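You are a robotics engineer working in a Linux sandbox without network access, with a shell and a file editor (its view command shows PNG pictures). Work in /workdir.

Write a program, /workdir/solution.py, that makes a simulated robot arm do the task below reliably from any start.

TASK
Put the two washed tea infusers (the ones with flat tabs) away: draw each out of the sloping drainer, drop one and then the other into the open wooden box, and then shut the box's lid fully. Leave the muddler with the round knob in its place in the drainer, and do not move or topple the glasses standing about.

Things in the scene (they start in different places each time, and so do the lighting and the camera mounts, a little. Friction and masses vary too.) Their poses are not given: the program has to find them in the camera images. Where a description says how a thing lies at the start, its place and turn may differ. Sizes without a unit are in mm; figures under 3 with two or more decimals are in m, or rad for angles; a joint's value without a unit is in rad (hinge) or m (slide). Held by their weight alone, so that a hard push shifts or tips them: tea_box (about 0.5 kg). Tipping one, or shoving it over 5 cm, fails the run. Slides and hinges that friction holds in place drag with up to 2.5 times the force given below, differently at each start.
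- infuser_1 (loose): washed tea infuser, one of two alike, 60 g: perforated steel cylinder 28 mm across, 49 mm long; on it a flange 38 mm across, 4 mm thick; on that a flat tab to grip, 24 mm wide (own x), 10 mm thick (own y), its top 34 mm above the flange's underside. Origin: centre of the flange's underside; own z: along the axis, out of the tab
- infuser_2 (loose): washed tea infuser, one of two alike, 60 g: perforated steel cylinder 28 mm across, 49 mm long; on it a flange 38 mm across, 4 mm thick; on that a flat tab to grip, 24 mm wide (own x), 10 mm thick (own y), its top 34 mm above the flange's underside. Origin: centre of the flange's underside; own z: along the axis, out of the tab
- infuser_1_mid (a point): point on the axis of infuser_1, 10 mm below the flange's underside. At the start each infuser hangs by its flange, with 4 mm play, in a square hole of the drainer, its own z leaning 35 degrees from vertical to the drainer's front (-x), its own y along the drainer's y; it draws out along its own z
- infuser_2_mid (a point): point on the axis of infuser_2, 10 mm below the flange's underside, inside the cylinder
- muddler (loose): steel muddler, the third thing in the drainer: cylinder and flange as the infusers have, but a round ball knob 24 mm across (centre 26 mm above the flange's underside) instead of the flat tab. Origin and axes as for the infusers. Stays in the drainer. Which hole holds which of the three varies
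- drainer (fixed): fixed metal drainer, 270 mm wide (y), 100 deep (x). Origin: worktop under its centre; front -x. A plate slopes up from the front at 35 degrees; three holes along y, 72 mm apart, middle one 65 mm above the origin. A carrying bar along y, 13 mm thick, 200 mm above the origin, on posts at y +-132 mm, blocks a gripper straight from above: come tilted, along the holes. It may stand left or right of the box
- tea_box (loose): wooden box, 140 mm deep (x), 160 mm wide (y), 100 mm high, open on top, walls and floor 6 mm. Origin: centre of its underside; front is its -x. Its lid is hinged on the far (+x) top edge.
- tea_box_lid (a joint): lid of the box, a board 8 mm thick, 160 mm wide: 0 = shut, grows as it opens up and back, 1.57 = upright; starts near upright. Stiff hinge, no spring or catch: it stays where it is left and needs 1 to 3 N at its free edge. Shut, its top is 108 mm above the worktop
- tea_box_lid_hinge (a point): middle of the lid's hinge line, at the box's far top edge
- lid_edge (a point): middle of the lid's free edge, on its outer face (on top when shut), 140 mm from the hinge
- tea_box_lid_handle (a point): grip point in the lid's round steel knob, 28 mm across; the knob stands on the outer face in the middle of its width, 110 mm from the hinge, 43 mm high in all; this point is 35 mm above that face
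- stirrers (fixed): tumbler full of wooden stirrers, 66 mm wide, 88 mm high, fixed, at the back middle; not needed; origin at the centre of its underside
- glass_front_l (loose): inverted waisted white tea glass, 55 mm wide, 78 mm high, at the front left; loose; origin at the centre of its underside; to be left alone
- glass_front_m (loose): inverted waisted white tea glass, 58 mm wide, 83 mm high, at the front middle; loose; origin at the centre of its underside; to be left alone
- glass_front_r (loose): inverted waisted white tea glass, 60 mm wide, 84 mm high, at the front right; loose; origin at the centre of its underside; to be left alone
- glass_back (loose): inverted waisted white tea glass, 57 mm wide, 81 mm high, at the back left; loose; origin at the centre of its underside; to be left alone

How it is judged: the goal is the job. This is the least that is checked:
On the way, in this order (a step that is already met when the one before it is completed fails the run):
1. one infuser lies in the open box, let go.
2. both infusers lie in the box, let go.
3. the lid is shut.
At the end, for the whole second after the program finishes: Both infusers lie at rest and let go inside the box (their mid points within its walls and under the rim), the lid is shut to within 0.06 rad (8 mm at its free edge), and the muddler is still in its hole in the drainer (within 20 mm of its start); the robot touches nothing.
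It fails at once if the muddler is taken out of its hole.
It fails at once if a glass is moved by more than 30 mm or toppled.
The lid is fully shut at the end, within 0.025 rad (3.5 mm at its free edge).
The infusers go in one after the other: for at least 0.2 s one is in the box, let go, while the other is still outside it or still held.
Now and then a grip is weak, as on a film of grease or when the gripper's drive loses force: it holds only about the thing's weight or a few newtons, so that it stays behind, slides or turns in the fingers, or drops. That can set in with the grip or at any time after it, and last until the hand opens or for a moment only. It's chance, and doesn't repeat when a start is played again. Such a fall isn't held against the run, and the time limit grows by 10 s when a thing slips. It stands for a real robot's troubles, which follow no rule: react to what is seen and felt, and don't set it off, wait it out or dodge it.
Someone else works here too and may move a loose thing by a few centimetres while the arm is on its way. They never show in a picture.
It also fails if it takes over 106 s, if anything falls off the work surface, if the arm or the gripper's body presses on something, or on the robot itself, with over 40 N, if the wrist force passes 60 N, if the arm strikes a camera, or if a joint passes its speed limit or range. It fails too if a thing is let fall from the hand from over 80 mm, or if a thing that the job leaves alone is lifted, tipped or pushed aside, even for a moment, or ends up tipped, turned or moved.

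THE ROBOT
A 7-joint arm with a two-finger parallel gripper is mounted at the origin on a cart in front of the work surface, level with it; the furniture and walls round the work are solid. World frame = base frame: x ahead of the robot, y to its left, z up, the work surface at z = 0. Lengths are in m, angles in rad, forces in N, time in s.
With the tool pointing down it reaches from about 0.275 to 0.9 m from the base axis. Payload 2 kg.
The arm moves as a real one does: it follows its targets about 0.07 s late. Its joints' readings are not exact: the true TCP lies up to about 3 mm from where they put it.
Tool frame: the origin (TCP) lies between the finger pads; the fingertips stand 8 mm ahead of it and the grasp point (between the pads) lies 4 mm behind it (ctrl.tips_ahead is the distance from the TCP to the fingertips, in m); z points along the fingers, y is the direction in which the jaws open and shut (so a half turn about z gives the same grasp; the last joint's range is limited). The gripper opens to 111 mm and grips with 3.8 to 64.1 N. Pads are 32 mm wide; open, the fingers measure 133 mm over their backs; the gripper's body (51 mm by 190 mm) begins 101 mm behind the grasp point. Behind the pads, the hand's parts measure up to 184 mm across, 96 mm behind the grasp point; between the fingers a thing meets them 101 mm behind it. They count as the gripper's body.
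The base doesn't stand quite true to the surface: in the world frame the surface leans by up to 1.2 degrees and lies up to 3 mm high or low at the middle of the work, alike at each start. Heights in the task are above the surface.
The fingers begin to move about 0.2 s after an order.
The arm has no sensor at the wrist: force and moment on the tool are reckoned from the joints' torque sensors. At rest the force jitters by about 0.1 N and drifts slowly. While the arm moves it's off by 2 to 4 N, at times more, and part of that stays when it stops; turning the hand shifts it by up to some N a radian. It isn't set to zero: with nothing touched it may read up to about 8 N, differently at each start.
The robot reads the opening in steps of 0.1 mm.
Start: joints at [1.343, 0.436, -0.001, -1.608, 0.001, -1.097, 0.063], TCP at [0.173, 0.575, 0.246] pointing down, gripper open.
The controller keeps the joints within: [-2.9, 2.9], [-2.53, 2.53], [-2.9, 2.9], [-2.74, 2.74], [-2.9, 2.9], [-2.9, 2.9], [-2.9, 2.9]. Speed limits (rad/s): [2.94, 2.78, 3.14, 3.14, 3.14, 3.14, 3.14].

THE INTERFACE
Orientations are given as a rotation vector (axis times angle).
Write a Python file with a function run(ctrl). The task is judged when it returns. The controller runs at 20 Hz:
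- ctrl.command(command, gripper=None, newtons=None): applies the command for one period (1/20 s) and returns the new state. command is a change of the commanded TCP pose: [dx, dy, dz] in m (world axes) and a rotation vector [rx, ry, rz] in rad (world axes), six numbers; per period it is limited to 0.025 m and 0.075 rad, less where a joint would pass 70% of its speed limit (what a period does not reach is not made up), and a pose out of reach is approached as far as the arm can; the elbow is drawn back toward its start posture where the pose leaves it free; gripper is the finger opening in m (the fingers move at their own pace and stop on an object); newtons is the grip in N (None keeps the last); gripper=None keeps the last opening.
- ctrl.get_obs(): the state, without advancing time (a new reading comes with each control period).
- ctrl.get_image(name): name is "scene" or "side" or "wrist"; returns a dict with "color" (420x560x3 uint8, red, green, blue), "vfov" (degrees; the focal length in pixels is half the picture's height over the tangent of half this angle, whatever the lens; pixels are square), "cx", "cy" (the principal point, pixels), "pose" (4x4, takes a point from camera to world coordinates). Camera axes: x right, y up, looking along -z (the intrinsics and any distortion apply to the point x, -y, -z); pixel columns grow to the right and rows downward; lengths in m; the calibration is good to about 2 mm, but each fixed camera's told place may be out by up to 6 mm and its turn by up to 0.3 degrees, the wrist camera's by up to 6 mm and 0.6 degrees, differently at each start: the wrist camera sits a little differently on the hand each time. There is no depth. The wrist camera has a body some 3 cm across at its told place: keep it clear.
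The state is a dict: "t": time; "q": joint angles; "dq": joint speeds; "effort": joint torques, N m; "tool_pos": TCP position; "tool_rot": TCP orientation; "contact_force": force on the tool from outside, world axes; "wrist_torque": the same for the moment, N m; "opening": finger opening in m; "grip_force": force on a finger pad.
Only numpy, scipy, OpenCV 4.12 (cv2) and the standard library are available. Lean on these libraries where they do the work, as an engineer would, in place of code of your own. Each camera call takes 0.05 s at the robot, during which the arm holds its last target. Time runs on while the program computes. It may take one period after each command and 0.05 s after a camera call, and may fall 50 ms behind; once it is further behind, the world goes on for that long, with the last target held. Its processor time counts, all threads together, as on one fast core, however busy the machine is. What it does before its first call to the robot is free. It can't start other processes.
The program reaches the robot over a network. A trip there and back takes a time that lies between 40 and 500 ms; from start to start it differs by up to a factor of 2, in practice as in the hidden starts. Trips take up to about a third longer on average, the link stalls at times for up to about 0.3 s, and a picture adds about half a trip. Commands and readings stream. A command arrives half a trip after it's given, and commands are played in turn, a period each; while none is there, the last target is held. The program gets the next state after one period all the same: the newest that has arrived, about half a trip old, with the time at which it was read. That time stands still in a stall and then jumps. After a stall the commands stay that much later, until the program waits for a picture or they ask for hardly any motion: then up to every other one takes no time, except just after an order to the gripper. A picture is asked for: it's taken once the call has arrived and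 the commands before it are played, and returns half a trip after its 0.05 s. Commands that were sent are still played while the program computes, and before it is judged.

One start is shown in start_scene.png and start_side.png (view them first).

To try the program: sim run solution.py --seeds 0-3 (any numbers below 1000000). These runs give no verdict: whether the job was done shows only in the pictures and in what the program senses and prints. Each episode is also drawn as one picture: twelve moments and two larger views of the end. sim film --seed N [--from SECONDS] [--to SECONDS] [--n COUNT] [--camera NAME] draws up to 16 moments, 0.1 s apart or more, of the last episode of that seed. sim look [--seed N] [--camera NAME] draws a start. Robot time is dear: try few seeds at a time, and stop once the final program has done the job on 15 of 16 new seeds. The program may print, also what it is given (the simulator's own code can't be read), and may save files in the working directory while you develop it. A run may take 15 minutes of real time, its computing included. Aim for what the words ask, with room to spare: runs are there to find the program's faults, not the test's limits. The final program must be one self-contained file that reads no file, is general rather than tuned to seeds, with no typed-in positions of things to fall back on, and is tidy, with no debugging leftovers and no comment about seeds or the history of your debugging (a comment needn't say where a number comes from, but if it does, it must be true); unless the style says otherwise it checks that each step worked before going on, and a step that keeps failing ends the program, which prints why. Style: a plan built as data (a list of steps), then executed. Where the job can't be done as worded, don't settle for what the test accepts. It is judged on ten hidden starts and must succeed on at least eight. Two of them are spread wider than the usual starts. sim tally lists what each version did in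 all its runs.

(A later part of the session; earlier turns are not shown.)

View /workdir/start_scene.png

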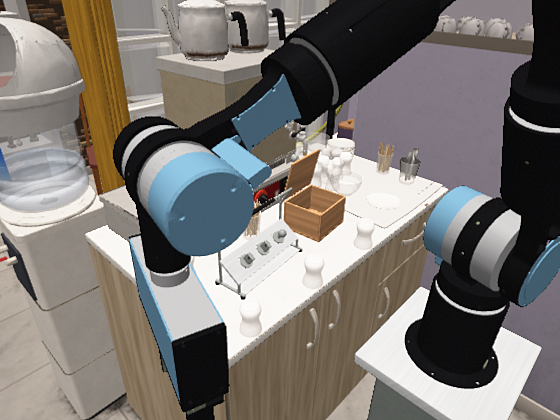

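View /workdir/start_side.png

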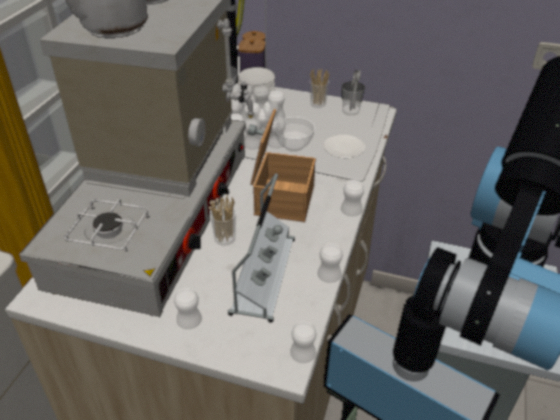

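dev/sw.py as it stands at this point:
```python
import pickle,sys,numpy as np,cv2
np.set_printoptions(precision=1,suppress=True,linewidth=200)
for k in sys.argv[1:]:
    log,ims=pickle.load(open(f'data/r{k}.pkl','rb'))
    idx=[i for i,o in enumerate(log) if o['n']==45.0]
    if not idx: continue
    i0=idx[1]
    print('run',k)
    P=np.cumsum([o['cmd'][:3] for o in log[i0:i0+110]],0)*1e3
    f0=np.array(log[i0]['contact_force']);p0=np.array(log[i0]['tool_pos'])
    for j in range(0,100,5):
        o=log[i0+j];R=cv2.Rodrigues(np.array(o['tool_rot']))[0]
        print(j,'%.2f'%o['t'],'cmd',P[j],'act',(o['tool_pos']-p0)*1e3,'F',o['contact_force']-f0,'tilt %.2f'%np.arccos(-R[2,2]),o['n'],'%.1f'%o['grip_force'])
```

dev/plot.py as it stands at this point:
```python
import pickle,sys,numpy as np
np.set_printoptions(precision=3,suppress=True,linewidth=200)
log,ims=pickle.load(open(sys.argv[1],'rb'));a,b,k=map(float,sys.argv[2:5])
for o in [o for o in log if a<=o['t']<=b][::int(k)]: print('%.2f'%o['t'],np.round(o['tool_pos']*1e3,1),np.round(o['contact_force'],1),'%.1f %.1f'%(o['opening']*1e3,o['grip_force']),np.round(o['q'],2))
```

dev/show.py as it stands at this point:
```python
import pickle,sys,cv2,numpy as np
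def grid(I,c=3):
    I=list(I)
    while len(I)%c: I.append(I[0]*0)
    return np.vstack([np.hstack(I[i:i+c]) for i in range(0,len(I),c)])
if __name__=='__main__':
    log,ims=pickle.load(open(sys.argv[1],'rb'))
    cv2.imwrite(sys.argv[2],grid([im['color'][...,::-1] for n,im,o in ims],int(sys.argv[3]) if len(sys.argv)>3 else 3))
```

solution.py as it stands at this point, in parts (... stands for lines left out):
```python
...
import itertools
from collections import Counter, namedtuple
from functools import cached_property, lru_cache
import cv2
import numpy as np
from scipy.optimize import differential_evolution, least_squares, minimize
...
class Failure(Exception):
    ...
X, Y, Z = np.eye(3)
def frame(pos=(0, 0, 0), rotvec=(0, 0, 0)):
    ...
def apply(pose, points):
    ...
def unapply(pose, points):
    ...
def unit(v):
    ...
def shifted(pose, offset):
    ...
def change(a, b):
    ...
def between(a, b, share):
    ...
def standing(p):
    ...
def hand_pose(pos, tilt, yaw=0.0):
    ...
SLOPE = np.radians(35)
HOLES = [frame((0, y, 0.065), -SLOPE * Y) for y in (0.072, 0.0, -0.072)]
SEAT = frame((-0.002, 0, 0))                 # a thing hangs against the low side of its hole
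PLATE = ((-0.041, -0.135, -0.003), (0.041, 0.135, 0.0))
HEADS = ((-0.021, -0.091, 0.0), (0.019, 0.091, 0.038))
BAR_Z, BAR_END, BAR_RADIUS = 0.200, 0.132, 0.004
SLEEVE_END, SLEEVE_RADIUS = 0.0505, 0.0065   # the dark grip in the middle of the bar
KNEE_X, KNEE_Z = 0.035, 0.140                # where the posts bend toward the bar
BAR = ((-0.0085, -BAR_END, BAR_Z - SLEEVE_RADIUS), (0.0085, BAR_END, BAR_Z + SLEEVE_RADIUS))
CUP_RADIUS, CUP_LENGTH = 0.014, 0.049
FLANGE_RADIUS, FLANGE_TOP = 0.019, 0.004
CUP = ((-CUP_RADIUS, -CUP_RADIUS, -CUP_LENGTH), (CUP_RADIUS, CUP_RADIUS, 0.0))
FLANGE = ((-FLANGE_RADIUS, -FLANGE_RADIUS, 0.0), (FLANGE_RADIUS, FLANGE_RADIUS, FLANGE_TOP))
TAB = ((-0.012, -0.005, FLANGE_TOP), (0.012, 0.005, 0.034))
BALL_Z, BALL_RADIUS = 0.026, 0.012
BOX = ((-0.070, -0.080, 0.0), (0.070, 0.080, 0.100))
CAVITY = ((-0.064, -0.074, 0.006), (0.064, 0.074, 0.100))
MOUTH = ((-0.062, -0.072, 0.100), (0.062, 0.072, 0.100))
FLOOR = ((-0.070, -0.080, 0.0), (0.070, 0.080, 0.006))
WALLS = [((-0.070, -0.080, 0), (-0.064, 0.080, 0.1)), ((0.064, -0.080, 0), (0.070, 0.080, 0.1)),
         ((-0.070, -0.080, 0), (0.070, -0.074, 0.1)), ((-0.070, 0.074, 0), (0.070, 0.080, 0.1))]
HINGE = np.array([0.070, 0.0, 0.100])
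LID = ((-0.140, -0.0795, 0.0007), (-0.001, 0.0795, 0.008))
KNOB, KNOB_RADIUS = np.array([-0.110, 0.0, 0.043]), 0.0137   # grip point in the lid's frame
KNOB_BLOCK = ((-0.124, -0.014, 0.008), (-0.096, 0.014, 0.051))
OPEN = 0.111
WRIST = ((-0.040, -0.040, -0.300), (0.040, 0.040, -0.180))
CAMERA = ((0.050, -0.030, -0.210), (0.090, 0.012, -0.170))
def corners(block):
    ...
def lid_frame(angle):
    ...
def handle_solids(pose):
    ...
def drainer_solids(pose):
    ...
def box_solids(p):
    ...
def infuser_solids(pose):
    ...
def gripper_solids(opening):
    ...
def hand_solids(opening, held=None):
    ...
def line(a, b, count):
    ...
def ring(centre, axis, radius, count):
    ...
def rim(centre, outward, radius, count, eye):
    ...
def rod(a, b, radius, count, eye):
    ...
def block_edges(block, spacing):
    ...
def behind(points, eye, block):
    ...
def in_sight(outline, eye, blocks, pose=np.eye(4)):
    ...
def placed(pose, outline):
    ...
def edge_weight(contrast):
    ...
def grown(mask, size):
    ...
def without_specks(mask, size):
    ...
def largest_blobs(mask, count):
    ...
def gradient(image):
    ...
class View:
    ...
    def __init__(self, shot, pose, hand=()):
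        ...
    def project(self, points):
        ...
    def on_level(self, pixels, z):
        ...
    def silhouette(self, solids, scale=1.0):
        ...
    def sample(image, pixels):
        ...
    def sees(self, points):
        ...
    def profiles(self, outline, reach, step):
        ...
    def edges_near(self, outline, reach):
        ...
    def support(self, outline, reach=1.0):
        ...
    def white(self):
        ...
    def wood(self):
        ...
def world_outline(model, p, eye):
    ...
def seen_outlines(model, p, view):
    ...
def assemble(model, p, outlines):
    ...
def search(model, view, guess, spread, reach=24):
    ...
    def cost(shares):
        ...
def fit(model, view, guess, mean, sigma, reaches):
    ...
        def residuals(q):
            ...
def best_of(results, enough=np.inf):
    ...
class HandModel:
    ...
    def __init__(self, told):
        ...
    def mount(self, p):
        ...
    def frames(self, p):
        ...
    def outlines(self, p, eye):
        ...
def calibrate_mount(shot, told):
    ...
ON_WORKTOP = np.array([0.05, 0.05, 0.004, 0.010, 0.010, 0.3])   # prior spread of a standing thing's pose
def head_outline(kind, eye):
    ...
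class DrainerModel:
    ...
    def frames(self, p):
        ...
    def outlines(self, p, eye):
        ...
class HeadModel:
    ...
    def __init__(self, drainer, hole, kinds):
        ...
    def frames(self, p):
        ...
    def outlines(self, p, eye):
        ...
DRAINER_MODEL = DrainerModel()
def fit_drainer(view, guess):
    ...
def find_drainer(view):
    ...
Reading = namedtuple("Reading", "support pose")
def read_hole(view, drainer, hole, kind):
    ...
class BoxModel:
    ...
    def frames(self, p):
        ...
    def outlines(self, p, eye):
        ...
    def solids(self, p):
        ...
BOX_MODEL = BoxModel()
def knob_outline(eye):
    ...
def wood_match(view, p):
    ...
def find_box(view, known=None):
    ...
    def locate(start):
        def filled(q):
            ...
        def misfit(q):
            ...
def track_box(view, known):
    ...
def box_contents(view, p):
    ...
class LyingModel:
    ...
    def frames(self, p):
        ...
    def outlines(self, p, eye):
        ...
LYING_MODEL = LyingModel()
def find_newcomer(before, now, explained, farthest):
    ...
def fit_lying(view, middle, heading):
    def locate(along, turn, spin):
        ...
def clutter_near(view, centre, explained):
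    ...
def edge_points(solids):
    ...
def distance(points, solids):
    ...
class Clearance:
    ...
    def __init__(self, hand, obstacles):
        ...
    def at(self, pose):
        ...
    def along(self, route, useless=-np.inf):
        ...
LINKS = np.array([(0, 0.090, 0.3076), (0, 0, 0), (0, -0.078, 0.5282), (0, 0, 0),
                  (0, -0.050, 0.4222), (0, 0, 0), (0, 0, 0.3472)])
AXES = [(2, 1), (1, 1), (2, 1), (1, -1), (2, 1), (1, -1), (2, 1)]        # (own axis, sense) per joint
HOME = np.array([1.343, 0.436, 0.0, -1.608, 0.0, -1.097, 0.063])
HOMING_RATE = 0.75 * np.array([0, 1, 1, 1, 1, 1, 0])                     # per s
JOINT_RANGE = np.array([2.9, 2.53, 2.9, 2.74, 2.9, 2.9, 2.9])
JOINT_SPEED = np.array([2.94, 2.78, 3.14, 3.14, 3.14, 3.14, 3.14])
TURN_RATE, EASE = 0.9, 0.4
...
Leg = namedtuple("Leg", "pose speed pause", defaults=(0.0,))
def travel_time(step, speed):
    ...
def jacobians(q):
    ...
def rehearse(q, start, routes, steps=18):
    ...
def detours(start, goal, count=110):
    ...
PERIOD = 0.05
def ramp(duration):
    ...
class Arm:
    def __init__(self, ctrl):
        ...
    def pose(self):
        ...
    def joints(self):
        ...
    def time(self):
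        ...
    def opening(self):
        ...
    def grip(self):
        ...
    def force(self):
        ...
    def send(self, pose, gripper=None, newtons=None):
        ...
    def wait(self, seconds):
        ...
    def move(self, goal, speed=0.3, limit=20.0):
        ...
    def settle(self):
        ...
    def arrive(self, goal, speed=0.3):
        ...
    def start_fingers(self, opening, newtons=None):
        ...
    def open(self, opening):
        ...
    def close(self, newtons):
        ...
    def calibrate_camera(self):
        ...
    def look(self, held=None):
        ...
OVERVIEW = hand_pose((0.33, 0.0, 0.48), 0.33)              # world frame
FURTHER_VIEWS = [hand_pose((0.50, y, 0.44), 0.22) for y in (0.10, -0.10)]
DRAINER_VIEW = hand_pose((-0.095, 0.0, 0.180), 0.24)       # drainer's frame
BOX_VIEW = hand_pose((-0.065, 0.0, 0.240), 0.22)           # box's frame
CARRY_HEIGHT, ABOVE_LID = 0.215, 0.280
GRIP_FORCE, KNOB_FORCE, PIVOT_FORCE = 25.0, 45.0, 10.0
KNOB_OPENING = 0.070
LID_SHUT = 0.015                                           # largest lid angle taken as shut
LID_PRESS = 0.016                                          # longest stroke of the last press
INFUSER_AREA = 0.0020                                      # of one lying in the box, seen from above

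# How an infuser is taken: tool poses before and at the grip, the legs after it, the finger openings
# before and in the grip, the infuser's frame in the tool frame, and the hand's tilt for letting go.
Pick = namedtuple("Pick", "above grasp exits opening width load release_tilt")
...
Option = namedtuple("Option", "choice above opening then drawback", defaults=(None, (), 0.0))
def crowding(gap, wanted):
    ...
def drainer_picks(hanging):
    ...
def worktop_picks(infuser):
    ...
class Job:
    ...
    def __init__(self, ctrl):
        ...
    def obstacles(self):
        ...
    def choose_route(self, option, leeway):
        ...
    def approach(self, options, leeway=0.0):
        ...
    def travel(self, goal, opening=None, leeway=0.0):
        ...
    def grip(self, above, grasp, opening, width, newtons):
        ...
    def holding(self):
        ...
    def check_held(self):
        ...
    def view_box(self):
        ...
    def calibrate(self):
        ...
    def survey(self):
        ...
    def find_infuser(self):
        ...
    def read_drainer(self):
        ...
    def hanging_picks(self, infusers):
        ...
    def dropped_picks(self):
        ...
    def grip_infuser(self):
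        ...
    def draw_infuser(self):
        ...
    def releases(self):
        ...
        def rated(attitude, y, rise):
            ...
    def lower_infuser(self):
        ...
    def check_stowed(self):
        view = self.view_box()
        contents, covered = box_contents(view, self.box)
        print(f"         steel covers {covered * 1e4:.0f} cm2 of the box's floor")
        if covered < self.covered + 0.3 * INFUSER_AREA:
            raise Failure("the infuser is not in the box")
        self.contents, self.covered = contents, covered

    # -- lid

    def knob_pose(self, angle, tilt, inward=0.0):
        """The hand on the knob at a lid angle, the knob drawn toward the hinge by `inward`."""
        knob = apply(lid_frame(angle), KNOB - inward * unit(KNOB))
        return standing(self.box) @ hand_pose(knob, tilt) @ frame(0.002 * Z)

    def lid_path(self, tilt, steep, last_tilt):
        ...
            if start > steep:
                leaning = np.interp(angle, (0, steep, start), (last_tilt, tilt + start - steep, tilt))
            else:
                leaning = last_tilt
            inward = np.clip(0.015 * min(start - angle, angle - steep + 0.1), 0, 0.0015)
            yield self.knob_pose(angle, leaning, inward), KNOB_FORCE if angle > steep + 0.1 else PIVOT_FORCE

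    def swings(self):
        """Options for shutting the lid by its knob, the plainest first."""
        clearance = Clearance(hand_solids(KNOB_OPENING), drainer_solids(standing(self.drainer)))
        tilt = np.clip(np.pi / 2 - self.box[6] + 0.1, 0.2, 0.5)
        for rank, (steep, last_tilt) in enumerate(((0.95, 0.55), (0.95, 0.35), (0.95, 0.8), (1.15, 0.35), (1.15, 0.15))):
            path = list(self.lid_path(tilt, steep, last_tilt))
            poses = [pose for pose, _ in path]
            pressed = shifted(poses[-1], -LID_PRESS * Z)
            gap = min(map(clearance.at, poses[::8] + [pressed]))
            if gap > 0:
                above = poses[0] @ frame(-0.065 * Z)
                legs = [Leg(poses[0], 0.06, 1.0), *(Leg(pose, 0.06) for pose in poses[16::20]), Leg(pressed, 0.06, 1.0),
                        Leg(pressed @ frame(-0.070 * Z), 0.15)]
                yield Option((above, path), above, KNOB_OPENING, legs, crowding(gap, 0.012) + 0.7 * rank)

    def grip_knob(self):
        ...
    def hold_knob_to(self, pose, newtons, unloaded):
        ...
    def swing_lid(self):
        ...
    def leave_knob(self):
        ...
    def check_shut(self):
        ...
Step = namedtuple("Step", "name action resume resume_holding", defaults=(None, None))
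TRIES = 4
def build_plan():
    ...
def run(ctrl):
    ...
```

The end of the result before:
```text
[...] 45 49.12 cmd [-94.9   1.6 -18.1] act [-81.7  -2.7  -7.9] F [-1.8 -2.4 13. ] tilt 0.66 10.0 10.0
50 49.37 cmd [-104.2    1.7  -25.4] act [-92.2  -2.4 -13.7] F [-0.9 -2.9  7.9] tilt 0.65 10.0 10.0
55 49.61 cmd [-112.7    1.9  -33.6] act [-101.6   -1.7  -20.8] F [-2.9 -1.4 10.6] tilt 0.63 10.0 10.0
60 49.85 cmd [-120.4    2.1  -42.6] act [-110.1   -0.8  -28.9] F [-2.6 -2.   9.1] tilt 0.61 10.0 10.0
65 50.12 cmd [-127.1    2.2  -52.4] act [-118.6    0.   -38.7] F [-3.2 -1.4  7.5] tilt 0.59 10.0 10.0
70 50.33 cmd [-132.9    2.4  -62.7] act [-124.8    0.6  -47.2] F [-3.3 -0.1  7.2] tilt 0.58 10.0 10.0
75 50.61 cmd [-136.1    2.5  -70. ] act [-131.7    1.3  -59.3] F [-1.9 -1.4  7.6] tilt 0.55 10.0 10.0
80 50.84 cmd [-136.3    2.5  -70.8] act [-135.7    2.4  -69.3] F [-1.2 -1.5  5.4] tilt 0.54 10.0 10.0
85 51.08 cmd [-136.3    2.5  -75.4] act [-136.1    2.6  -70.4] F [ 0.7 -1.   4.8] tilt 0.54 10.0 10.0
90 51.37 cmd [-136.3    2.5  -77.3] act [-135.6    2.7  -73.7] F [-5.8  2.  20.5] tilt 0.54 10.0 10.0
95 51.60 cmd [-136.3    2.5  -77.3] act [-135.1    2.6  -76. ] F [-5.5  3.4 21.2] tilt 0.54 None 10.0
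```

```bash
cd /workdir && cp solution.py dev/sol_v3.py && python3 - <<'E'
s=open('solution.py').read()
a=s.index('    def knob_pose(self'); b=s.index('    def swings(self)')
s=s[:a]+'''    def knob_pose(self, angle, tilt, depth):
        """The hand on the knob at a lid angle, the fingers pushed further over it by depth."""
        return standing(self.box) @ hand_pose(apply(lid_frame(angle), KNOB), tilt) @ frame(depth * Z)

    def lid_path(self, tilt, steep, last_tilt):
        """(pose, grip) per period of the swing.

        While the lid is steep a plain pull would tip or drag the box. So the hand first grips hard and
        turns with the lid, and the fingers keep creeping deeper, which presses the box onto the worktop.
        Lower down the knob pivots between the pads under a light grip, which also limits that pressure.
        """
        start, easing = self.box[6], steep + 0.1
        for angle in start * (1 - ramp(abs(start) / 0.4)):
            if start > steep:
                leaning = np.interp(angle, (0, steep, start), (last_tilt, tilt + start - steep, tilt))
            else:
                leaning = last_tilt
            lowest = max(angle, LID_LOW)
            depth = np.clip(0.04 * (start - lowest), 0, 0.003) + 0.012 * max(0.0, min(start, easing) - lowest)
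            yield self.knob_pose(angle, leaning, depth), KNOB_FORCE if angle > easing else PIVOT_FORCE

'''+s[b:]
s=s.replace('''LID_SHUT = 0.015 ''','''LID_LOW = 0.8                                              # below this angle the lid is pushed, not pulled
LID_SHUT = 0.015 ''')
s=s.replace('''cm2 of the box's floor")''','''cm2 of the box's floor, box at {self.box[:2].round(3)}")''')
open('solution.py','w').write(s)
E
(cat solution.py; echo "DROP=0"; cat dev/wrap.py) > dev/try0.py; sim run dev/try0.py --seeds 20,29
```

```text
seed 20: ran (69.35 s, 5.43 s of it while the program computed)
  peaks (forces smoothed over 0.04 s; joint_speed as a share of its limit): {'wrist_N': 21.17, 'joint_speed': 0.59}; upsets: ['tea_box was moved 26 mm at 9.1 s']
  printed:
      0.0 s  calibrate the wrist camera
      0.1 s  survey the worktop
             drainer at [0.506 0.194], box at [ 0.433 -0.083]
      3.7 s  find the first infuser
     10.0 s  grip the first infuser
     12.1 s  draw out the first infuser
     14.2 s  carry the first infuser
     19.4 s  lower the first infuser
     25.0 s  see the first infuser in the box
             steel covers 19 cm2 of the box's floor, box at [ 0.412 -0.068]
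     27.5 s  find the second infuser
     32.2 s  grip the second infuser
             failed: the grip is not sound (10.0 mm, 1 N)
     35.9 s  find the second infuser
     40.1 s  grip the second infuser
     42.1 s  draw out the second infuser
     44.2 s  carry the second infuser
     47.7 s  lower the second infuser
     53.1 s  see the second infuser in the box
             steel covers 37 cm2 of the box's floor, box at [ 0.412 -0.067]
     55.0 s  grip the knob
     59.7 s  swing the lid
     66.1 s  see the lid shut
             lid at -0.006 rad, box at [ 0.416 -0.066]
     67.9 s  done
    saved 14
seed 29: ran (58.98 s, 3.7 s of it while the program computed)
  peaks (forces smoothed over 0.04 s; joint_speed as a share of its limit): {'wrist_N': 20.76, 'joint_speed': 0.49}
  printed:
      0.0 s  calibrate the wrist camera
      0.1 s  survey the worktop
             drainer at [ 0.487 -0.158], box at [0.439 0.135]
      4.0 s  find the first infuser
      9.9 s  grip the first infuser
     12.2 s  draw out the first infuser
     14.3 s  carry the first infuser
     17.1 s  lower the first infuser
     22.7 s  see the first infuser in the box
             steel covers 18 cm2 of the box's floor, box at [0.441 0.134]
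     25.0 s  find the second infuser
     29.5 s  grip the second infuser
     31.7 s  draw out the second infuser
     33.7 s  carry the second infuser
     36.5 s  lower the second infuser
     42.1 s  see the second infuser in the box
             steel covers 36 cm2 of the box's floor, box at [0.441 0.134]
     44.1 s  grip the knob
     48.7 s  swing the lid
     54.7 s  see the lid shut
             lid at -0.007 rad, box at [0.445 0.134]
     57.4 s  done
    saved 13
seed 20 drawn, picture: /workdir/pics/film_18_20.png
seed 29 drawn, picture: /workdir/pics/film_18_29.png
2 run
```

```bash
cd /workdir && python3 dev/sw.py 14 13; python3 dev/plot.py data/r14.pkl 33 35.5 2; python3 dev/show.py data/r14.pkl pics/s.png 4
```

View /workdir/pics/s.png

```text
run 14
0 59.72 cmd [0. 0. 0.] act [0. 0. 0.] F [0. 0. 0.] tilt 0.22 45.0 45.0
5 59.97 cmd [-5.1 -0.8 -0.6] act [-0.1 -0.1 -0. ] F [0.3 1.6 2.8] tilt 0.23 45.0 45.0
10 60.22 cmd [-16.   -2.5   0.3] act [-3.7 -0.9  0.6] F [ 3.3  1.9 10. ] tilt 0.30 45.0 45.0
15 60.48 cmd [-26.9  -4.2   0.3] act [-16.9  -2.9   2.4] F [ 2.6 -0.4  5.5] tilt 0.40 10.0 10.0
20 60.73 cmd [-37.9  -6.   -1.3] act [-27.   -4.6   2.8] F [ 3.2  2.6 12.5] tilt 0.50 10.0 10.0
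25 60.97 cmd [-49.   -7.7  -4.1] act [-34.8  -8.4   3.1] F [ 3.9  2.6 22.1] tilt 0.49 10.0 10.0
30 61.23 cmd [-60.   -9.4  -8.2] act [-44.5  -9.7   0.6] F [ 2.3  1.7 22.2] tilt 0.46 10.0 10.0
35 61.46 cmd [-70.8 -11.  -13.2] act [-55.4 -11.2  -3.7] F [ 0.2  1.  22.6] tilt 0.43 10.0 10.0
40 61.73 cmd [-81.5 -12.6 -18.3] act [-67.7 -12.8  -9.2] F [-1.7 -0.1 22. ] tilt 0.40 10.0 10.0
45 61.97 cmd [-91.7 -14.2 -24.5] act [-79.1 -14.3 -15. ] F [-3.7 -0.9 21.5] tilt 0.36 10.0 10.0
50 62.20 cmd [-101.2  -15.6  -31.6] act [-89.4 -15.6 -21.5] F [-5.  -0.6 20. ] tilt 0.33 10.0 9.9
55 62.47 cmd [-110.   -16.9  -39.7] act [-100.7  -17.   -29.9] F [-6.2 -2.2 16.7] tilt 0.30 10.0 10.0
60 62.70 cmd [-118.   -18.1  -48.5] act [-109.8  -17.5  -38.3] F [-4.2 -1.7 11.1] tilt 0.26 10.0 10.0
65 62.97 cmd [-125.1  -19.1  -58. ] act [-118.7  -18.5  -48.1] F [-3.4 -0.9  8.9] tilt 0.23 10.0 10.0
70 63.21 cmd [-131.2  -20.   -68.2] act [-125.7  -19.3  -57.5] F [-1.7  0.   7. ] tilt 0.20 10.0 10.0
75 63.48 cmd [-135.5  -20.6  -76.9] act [-132.2  -20.2  -68.6] F [-2.6 -0.1  6.9] tilt 0.16 10.0 10.0
80 63.72 cmd [-135.9  -20.7  -78.8] act [-136.6  -20.6  -77.7] F [-2.3 -1.   4.9] tilt 0.14 10.0 10.0
85 63.98 cmd [-135.9  -20.7  -83.8] act [-136.   -20.8  -78.7] F [-2.4  0.3  5.3] tilt 0.14 10.0 10.0
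90 64.22 cmd [-135.9  -20.7  -88.8] act [-135.9  -20.8  -84.4] F [-2.1 -1.1  5.1] tilt 0.14 10.0 10.0
95 64.47 cmd [-135.9  -20.7  -93.8] act [-135.8  -20.7  -89.3] F [-5.   1.3 19.5] tilt 0.14 10.0 10.0
run 13
0 48.73 cmd [0. 0. 0.] act [0. 0. 0.] F [0. 0. 0.] tilt 0.23 45.0 45.0
5 48.99 cmd [-5.2  0.1 -0.7] act [ 0.  -0.1 -0. ] F [-0.9  0.6  2.2] tilt 0.24 45.0 45.0
10 49.24 cmd [-16.3   0.4   0.1] act [-2.8 -0.2  0.5] F [ 2.9 -0.4  9.1] tilt 0.30 45.0 45.0
15 49.48 cmd [-27.8   0.6   0.7] act [-15.1   0.    2.5] F [ 1.6 -1.6  8.8] tilt 0.40 45.0 45.0
20 49.72 cmd [-39.3   0.9   0.1] act [-26.3   0.2   3.3] F [ 1.4 -0.4  4.8] tilt 0.49 45.0 45.0
25 49.99 cmd [-50.1   1.2  -2.4] act [-39.9   1.4   2.6] F [ 0.9 -2.9  7.4] tilt 0.60 10.0 10.0
30 50.22 cmd [-60.7   1.5  -6.3] act [-48.5   2.8   0.7] F [-2.6 -6.  23.9] tilt 0.69 10.0 10.0
35 50.49 cmd [-71.3   1.8 -11.2] act [-60.1   3.1  -5.2] F [ 0.5 -0.1  8.5] tilt 0.69 10.0 10.0
40 50.71 cmd [-81.9   2.  -16.5] act [-67.6   3.4  -8. ] F [-3.7 -0.5 18.1] tilt 0.68 10.0 10.0
45 50.98 cmd [-92.    2.3 -22.9] act [-79.2   3.8 -13.9] F [-4.8  1.5 18. ] tilt 0.66 10.0 10.0
50 51.23 cmd [-101.4    2.6  -30.2] act [-90.4   3.7 -21.2] F [-2.8  1.9 11.8] tilt 0.64 10.0 10.0
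55 51.49 cmd [-110.     2.9  -38.4] act [-100.8    3.9  -29.3] F [-1.4  1.7  9. ] tilt 0.62 10.0 10.0
60 51.71 cmd [-117.8    3.2  -47.4] act [-108.7    4.2  -36.6] F [-1.7  0.9  7.9] tilt 0.60 10.0 10.0
65 51.98 cmd [-124.6    3.4  -57.2] act [-117.6    4.2  -47.1] F [0.2 2.1 5.9] tilt 0.58 10.0 10.0
70 52.24 cmd [-130.5    3.6  -67.5] act [-124.9    3.7  -57.5] F [0.5 1.9 4.1] tilt 0.56 10.0 10.0
75 52.48 cmd [-133.8    3.8  -74.8] act [-130.6    3.8  -67.4] F [0.5 2.7 5.4] tilt 0.55 10.0 10.0
80 52.74 cmd [-133.9    3.8  -77.1] act [-133.9    3.3  -75. ] F [-0.3  1.9  4.6] tilt 0.53 10.0 10.0
85 52.99 cmd [-133.9    3.8  -82.1] act [-134.4    3.3  -77. ] F [-5.7 -3.4 20.3] tilt 0.53 10.0 10.0
90 53.24 cmd [-133.9    3.8  -82.1] act [-132.7    3.7  -80.9] F [-5.6 -1.  21.7] tilt 0.54 None 10.0
95 53.49 cmd [-133.9    3.8  -82.1] act [-132.6    3.7  -81.3] F [-6.2  0.3 22.9] tilt 0.54 None 10.0
33.05 [483.6 192.4  97.6] [ 7.  -3.5  1.6] 44.0 0.0 [ 1.09  0.61 -0.58 -2.3  -0.23  0.11  0.88]
33.15 [487.  192.7  92.9] [ 7.3 -2.7  2.6] 44.0 0.0 [ 1.08  0.62 -0.57 -2.29 -0.21  0.12  0.85]
33.24 [490.2 193.   88.7] [ 7.5 -2.7  2.3] 44.0 0.0 [ 1.06  0.63 -0.56 -2.29 -0.19  0.13  0.83]
33.35 [493.2 192.8  84.1] [ 8.  -2.9  2.1] 44.0 0.0 [ 1.05  0.64 -0.54 -2.28 -0.17  0.13  0.81]
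33.45 [494.5 192.5  81.8] [ 7.8 -3.5  2.5] 44.0 0.0 [ 1.04  0.65 -0.54 -2.28 -0.15  0.14  0.79]
33.54 [495.  192.8  81.5] [ 7.7 -3.7  2.8] 44.0 0.0 [ 1.04  0.65 -0.53 -2.28 -0.14  0.14  0.77]
33.65 [494.7 193.2  81.7] [ 7.9 -4.   2.7] 44.0 0.0 [ 1.04  0.64 -0.53 -2.28 -0.12  0.13  0.75]
33.73 [494.7 193.6  82.1] [ 8.  -4.5  2.7] 44.0 0.0 [ 1.03  0.64 -0.53 -2.28 -0.1   0.13  0.74]
33.82 [494.7 193.7  82.3] [ 8.  -4.5  2.7] 42.0 0.0 [ 1.03  0.64 -0.52 -2.27 -0.09  0.13  0.73]
33.92 [494.8 193.5  82.2] [ 7.9 -4.7  2.6] 17.2 0.0 [ 1.03  0.64 -0.52 -2.27 -0.07  0.12  0.71]
34.05 [494.8 193.3  82.1] [ 8.4 -4.6  2.3] 9.9 25.0 [ 1.03  0.64 -0.52 -2.27 -0.05  0.12  0.69]
34.11 [494.8 193.3  82.1] [ 8.4 -4.7  2.1] 9.9 25.0 [ 1.03  0.63 -0.52 -2.27 -0.05  0.12  0.68]
34.11 [494.8 193.3  82.1] [ 8.4 -4.7  2.1] 9.9 25.0 [ 1.03  0.63 -0.52 -2.27 -0.05  0.12  0.68]
34.33 [494.8 193.2  82.2] [ 8.1 -4.7  2.4] 10.0 1.4 [ 1.02  0.63 -0.51 -2.27 -0.02  0.12  0.66]
34.43 [494.8 193.2  82.2] [ 8.  -4.3  2.3] 10.0 1.4 [ 1.02  0.63 -0.51 -2.27 -0.02  0.12  0.65]
34.55 [494.7 193.   82. ] [ 8.2 -4.8  2.6] 10.0 1.4 [ 1.02  0.63 -0.51 -2.27 -0.01  0.12  0.64]
34.65 [494.7 193.1  82. ] [ 8.3 -4.6  2.4] 10.0 1.4 [ 1.02  0.63 -0.51 -2.27  0.    0.11  0.63]
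34.74 [494.7 193.1  82.1] [ 8.  -4.5  2.4] 10.0 1.4 [ 1.02  0.63 -0.51 -2.26  0.01  0.11  0.62]
34.84 [494.8 193.1  82.1] [ 8.1 -4.5  2.1] 10.0 1.4 [ 1.02  0.63 -0.5  -2.26  0.02  0.11  0.61]
34.92 [494.8 193.2  82.1] [ 8.1 -4.7  2.4] 23.7 0.0 [ 1.02  0.63 -0.5  -2.26  0.03  0.11  0.6 ]
35.05 [494.8 193.2  82.1] [ 7.9 -4.8  2.4] 42.3 0.0 [ 1.02  0.63 -0.5  -2.26  0.04  0.11  0.59]
35.13 [494.8 193.2  82.1] [ 8.  -4.7  2.5] 43.7 0.0 [ 1.01  0.63 -0.5  -2.26  0.05  0.11  0.58]
35.24 [494.8 193.2  82.1] [ 8.  -4.7  2.5] 43.9 0.0 [ 1.01  0.63 -0.5  -2.26  0.06  0.11  0.57]
35.30 [494.8 193.2  82.1] [ 8.  -4.8  2.4] 44.0 0.0 [ 1.01  0.62 -0.5  -2.26  0.07  0.1   0.56]
35.30 [494.8 193.2  82.1] [ 8.  -4.8  2.4] 44.0 0.0 [ 1.01  0.62 -0.5  -2.26  0.07  0.1   0.56]
```

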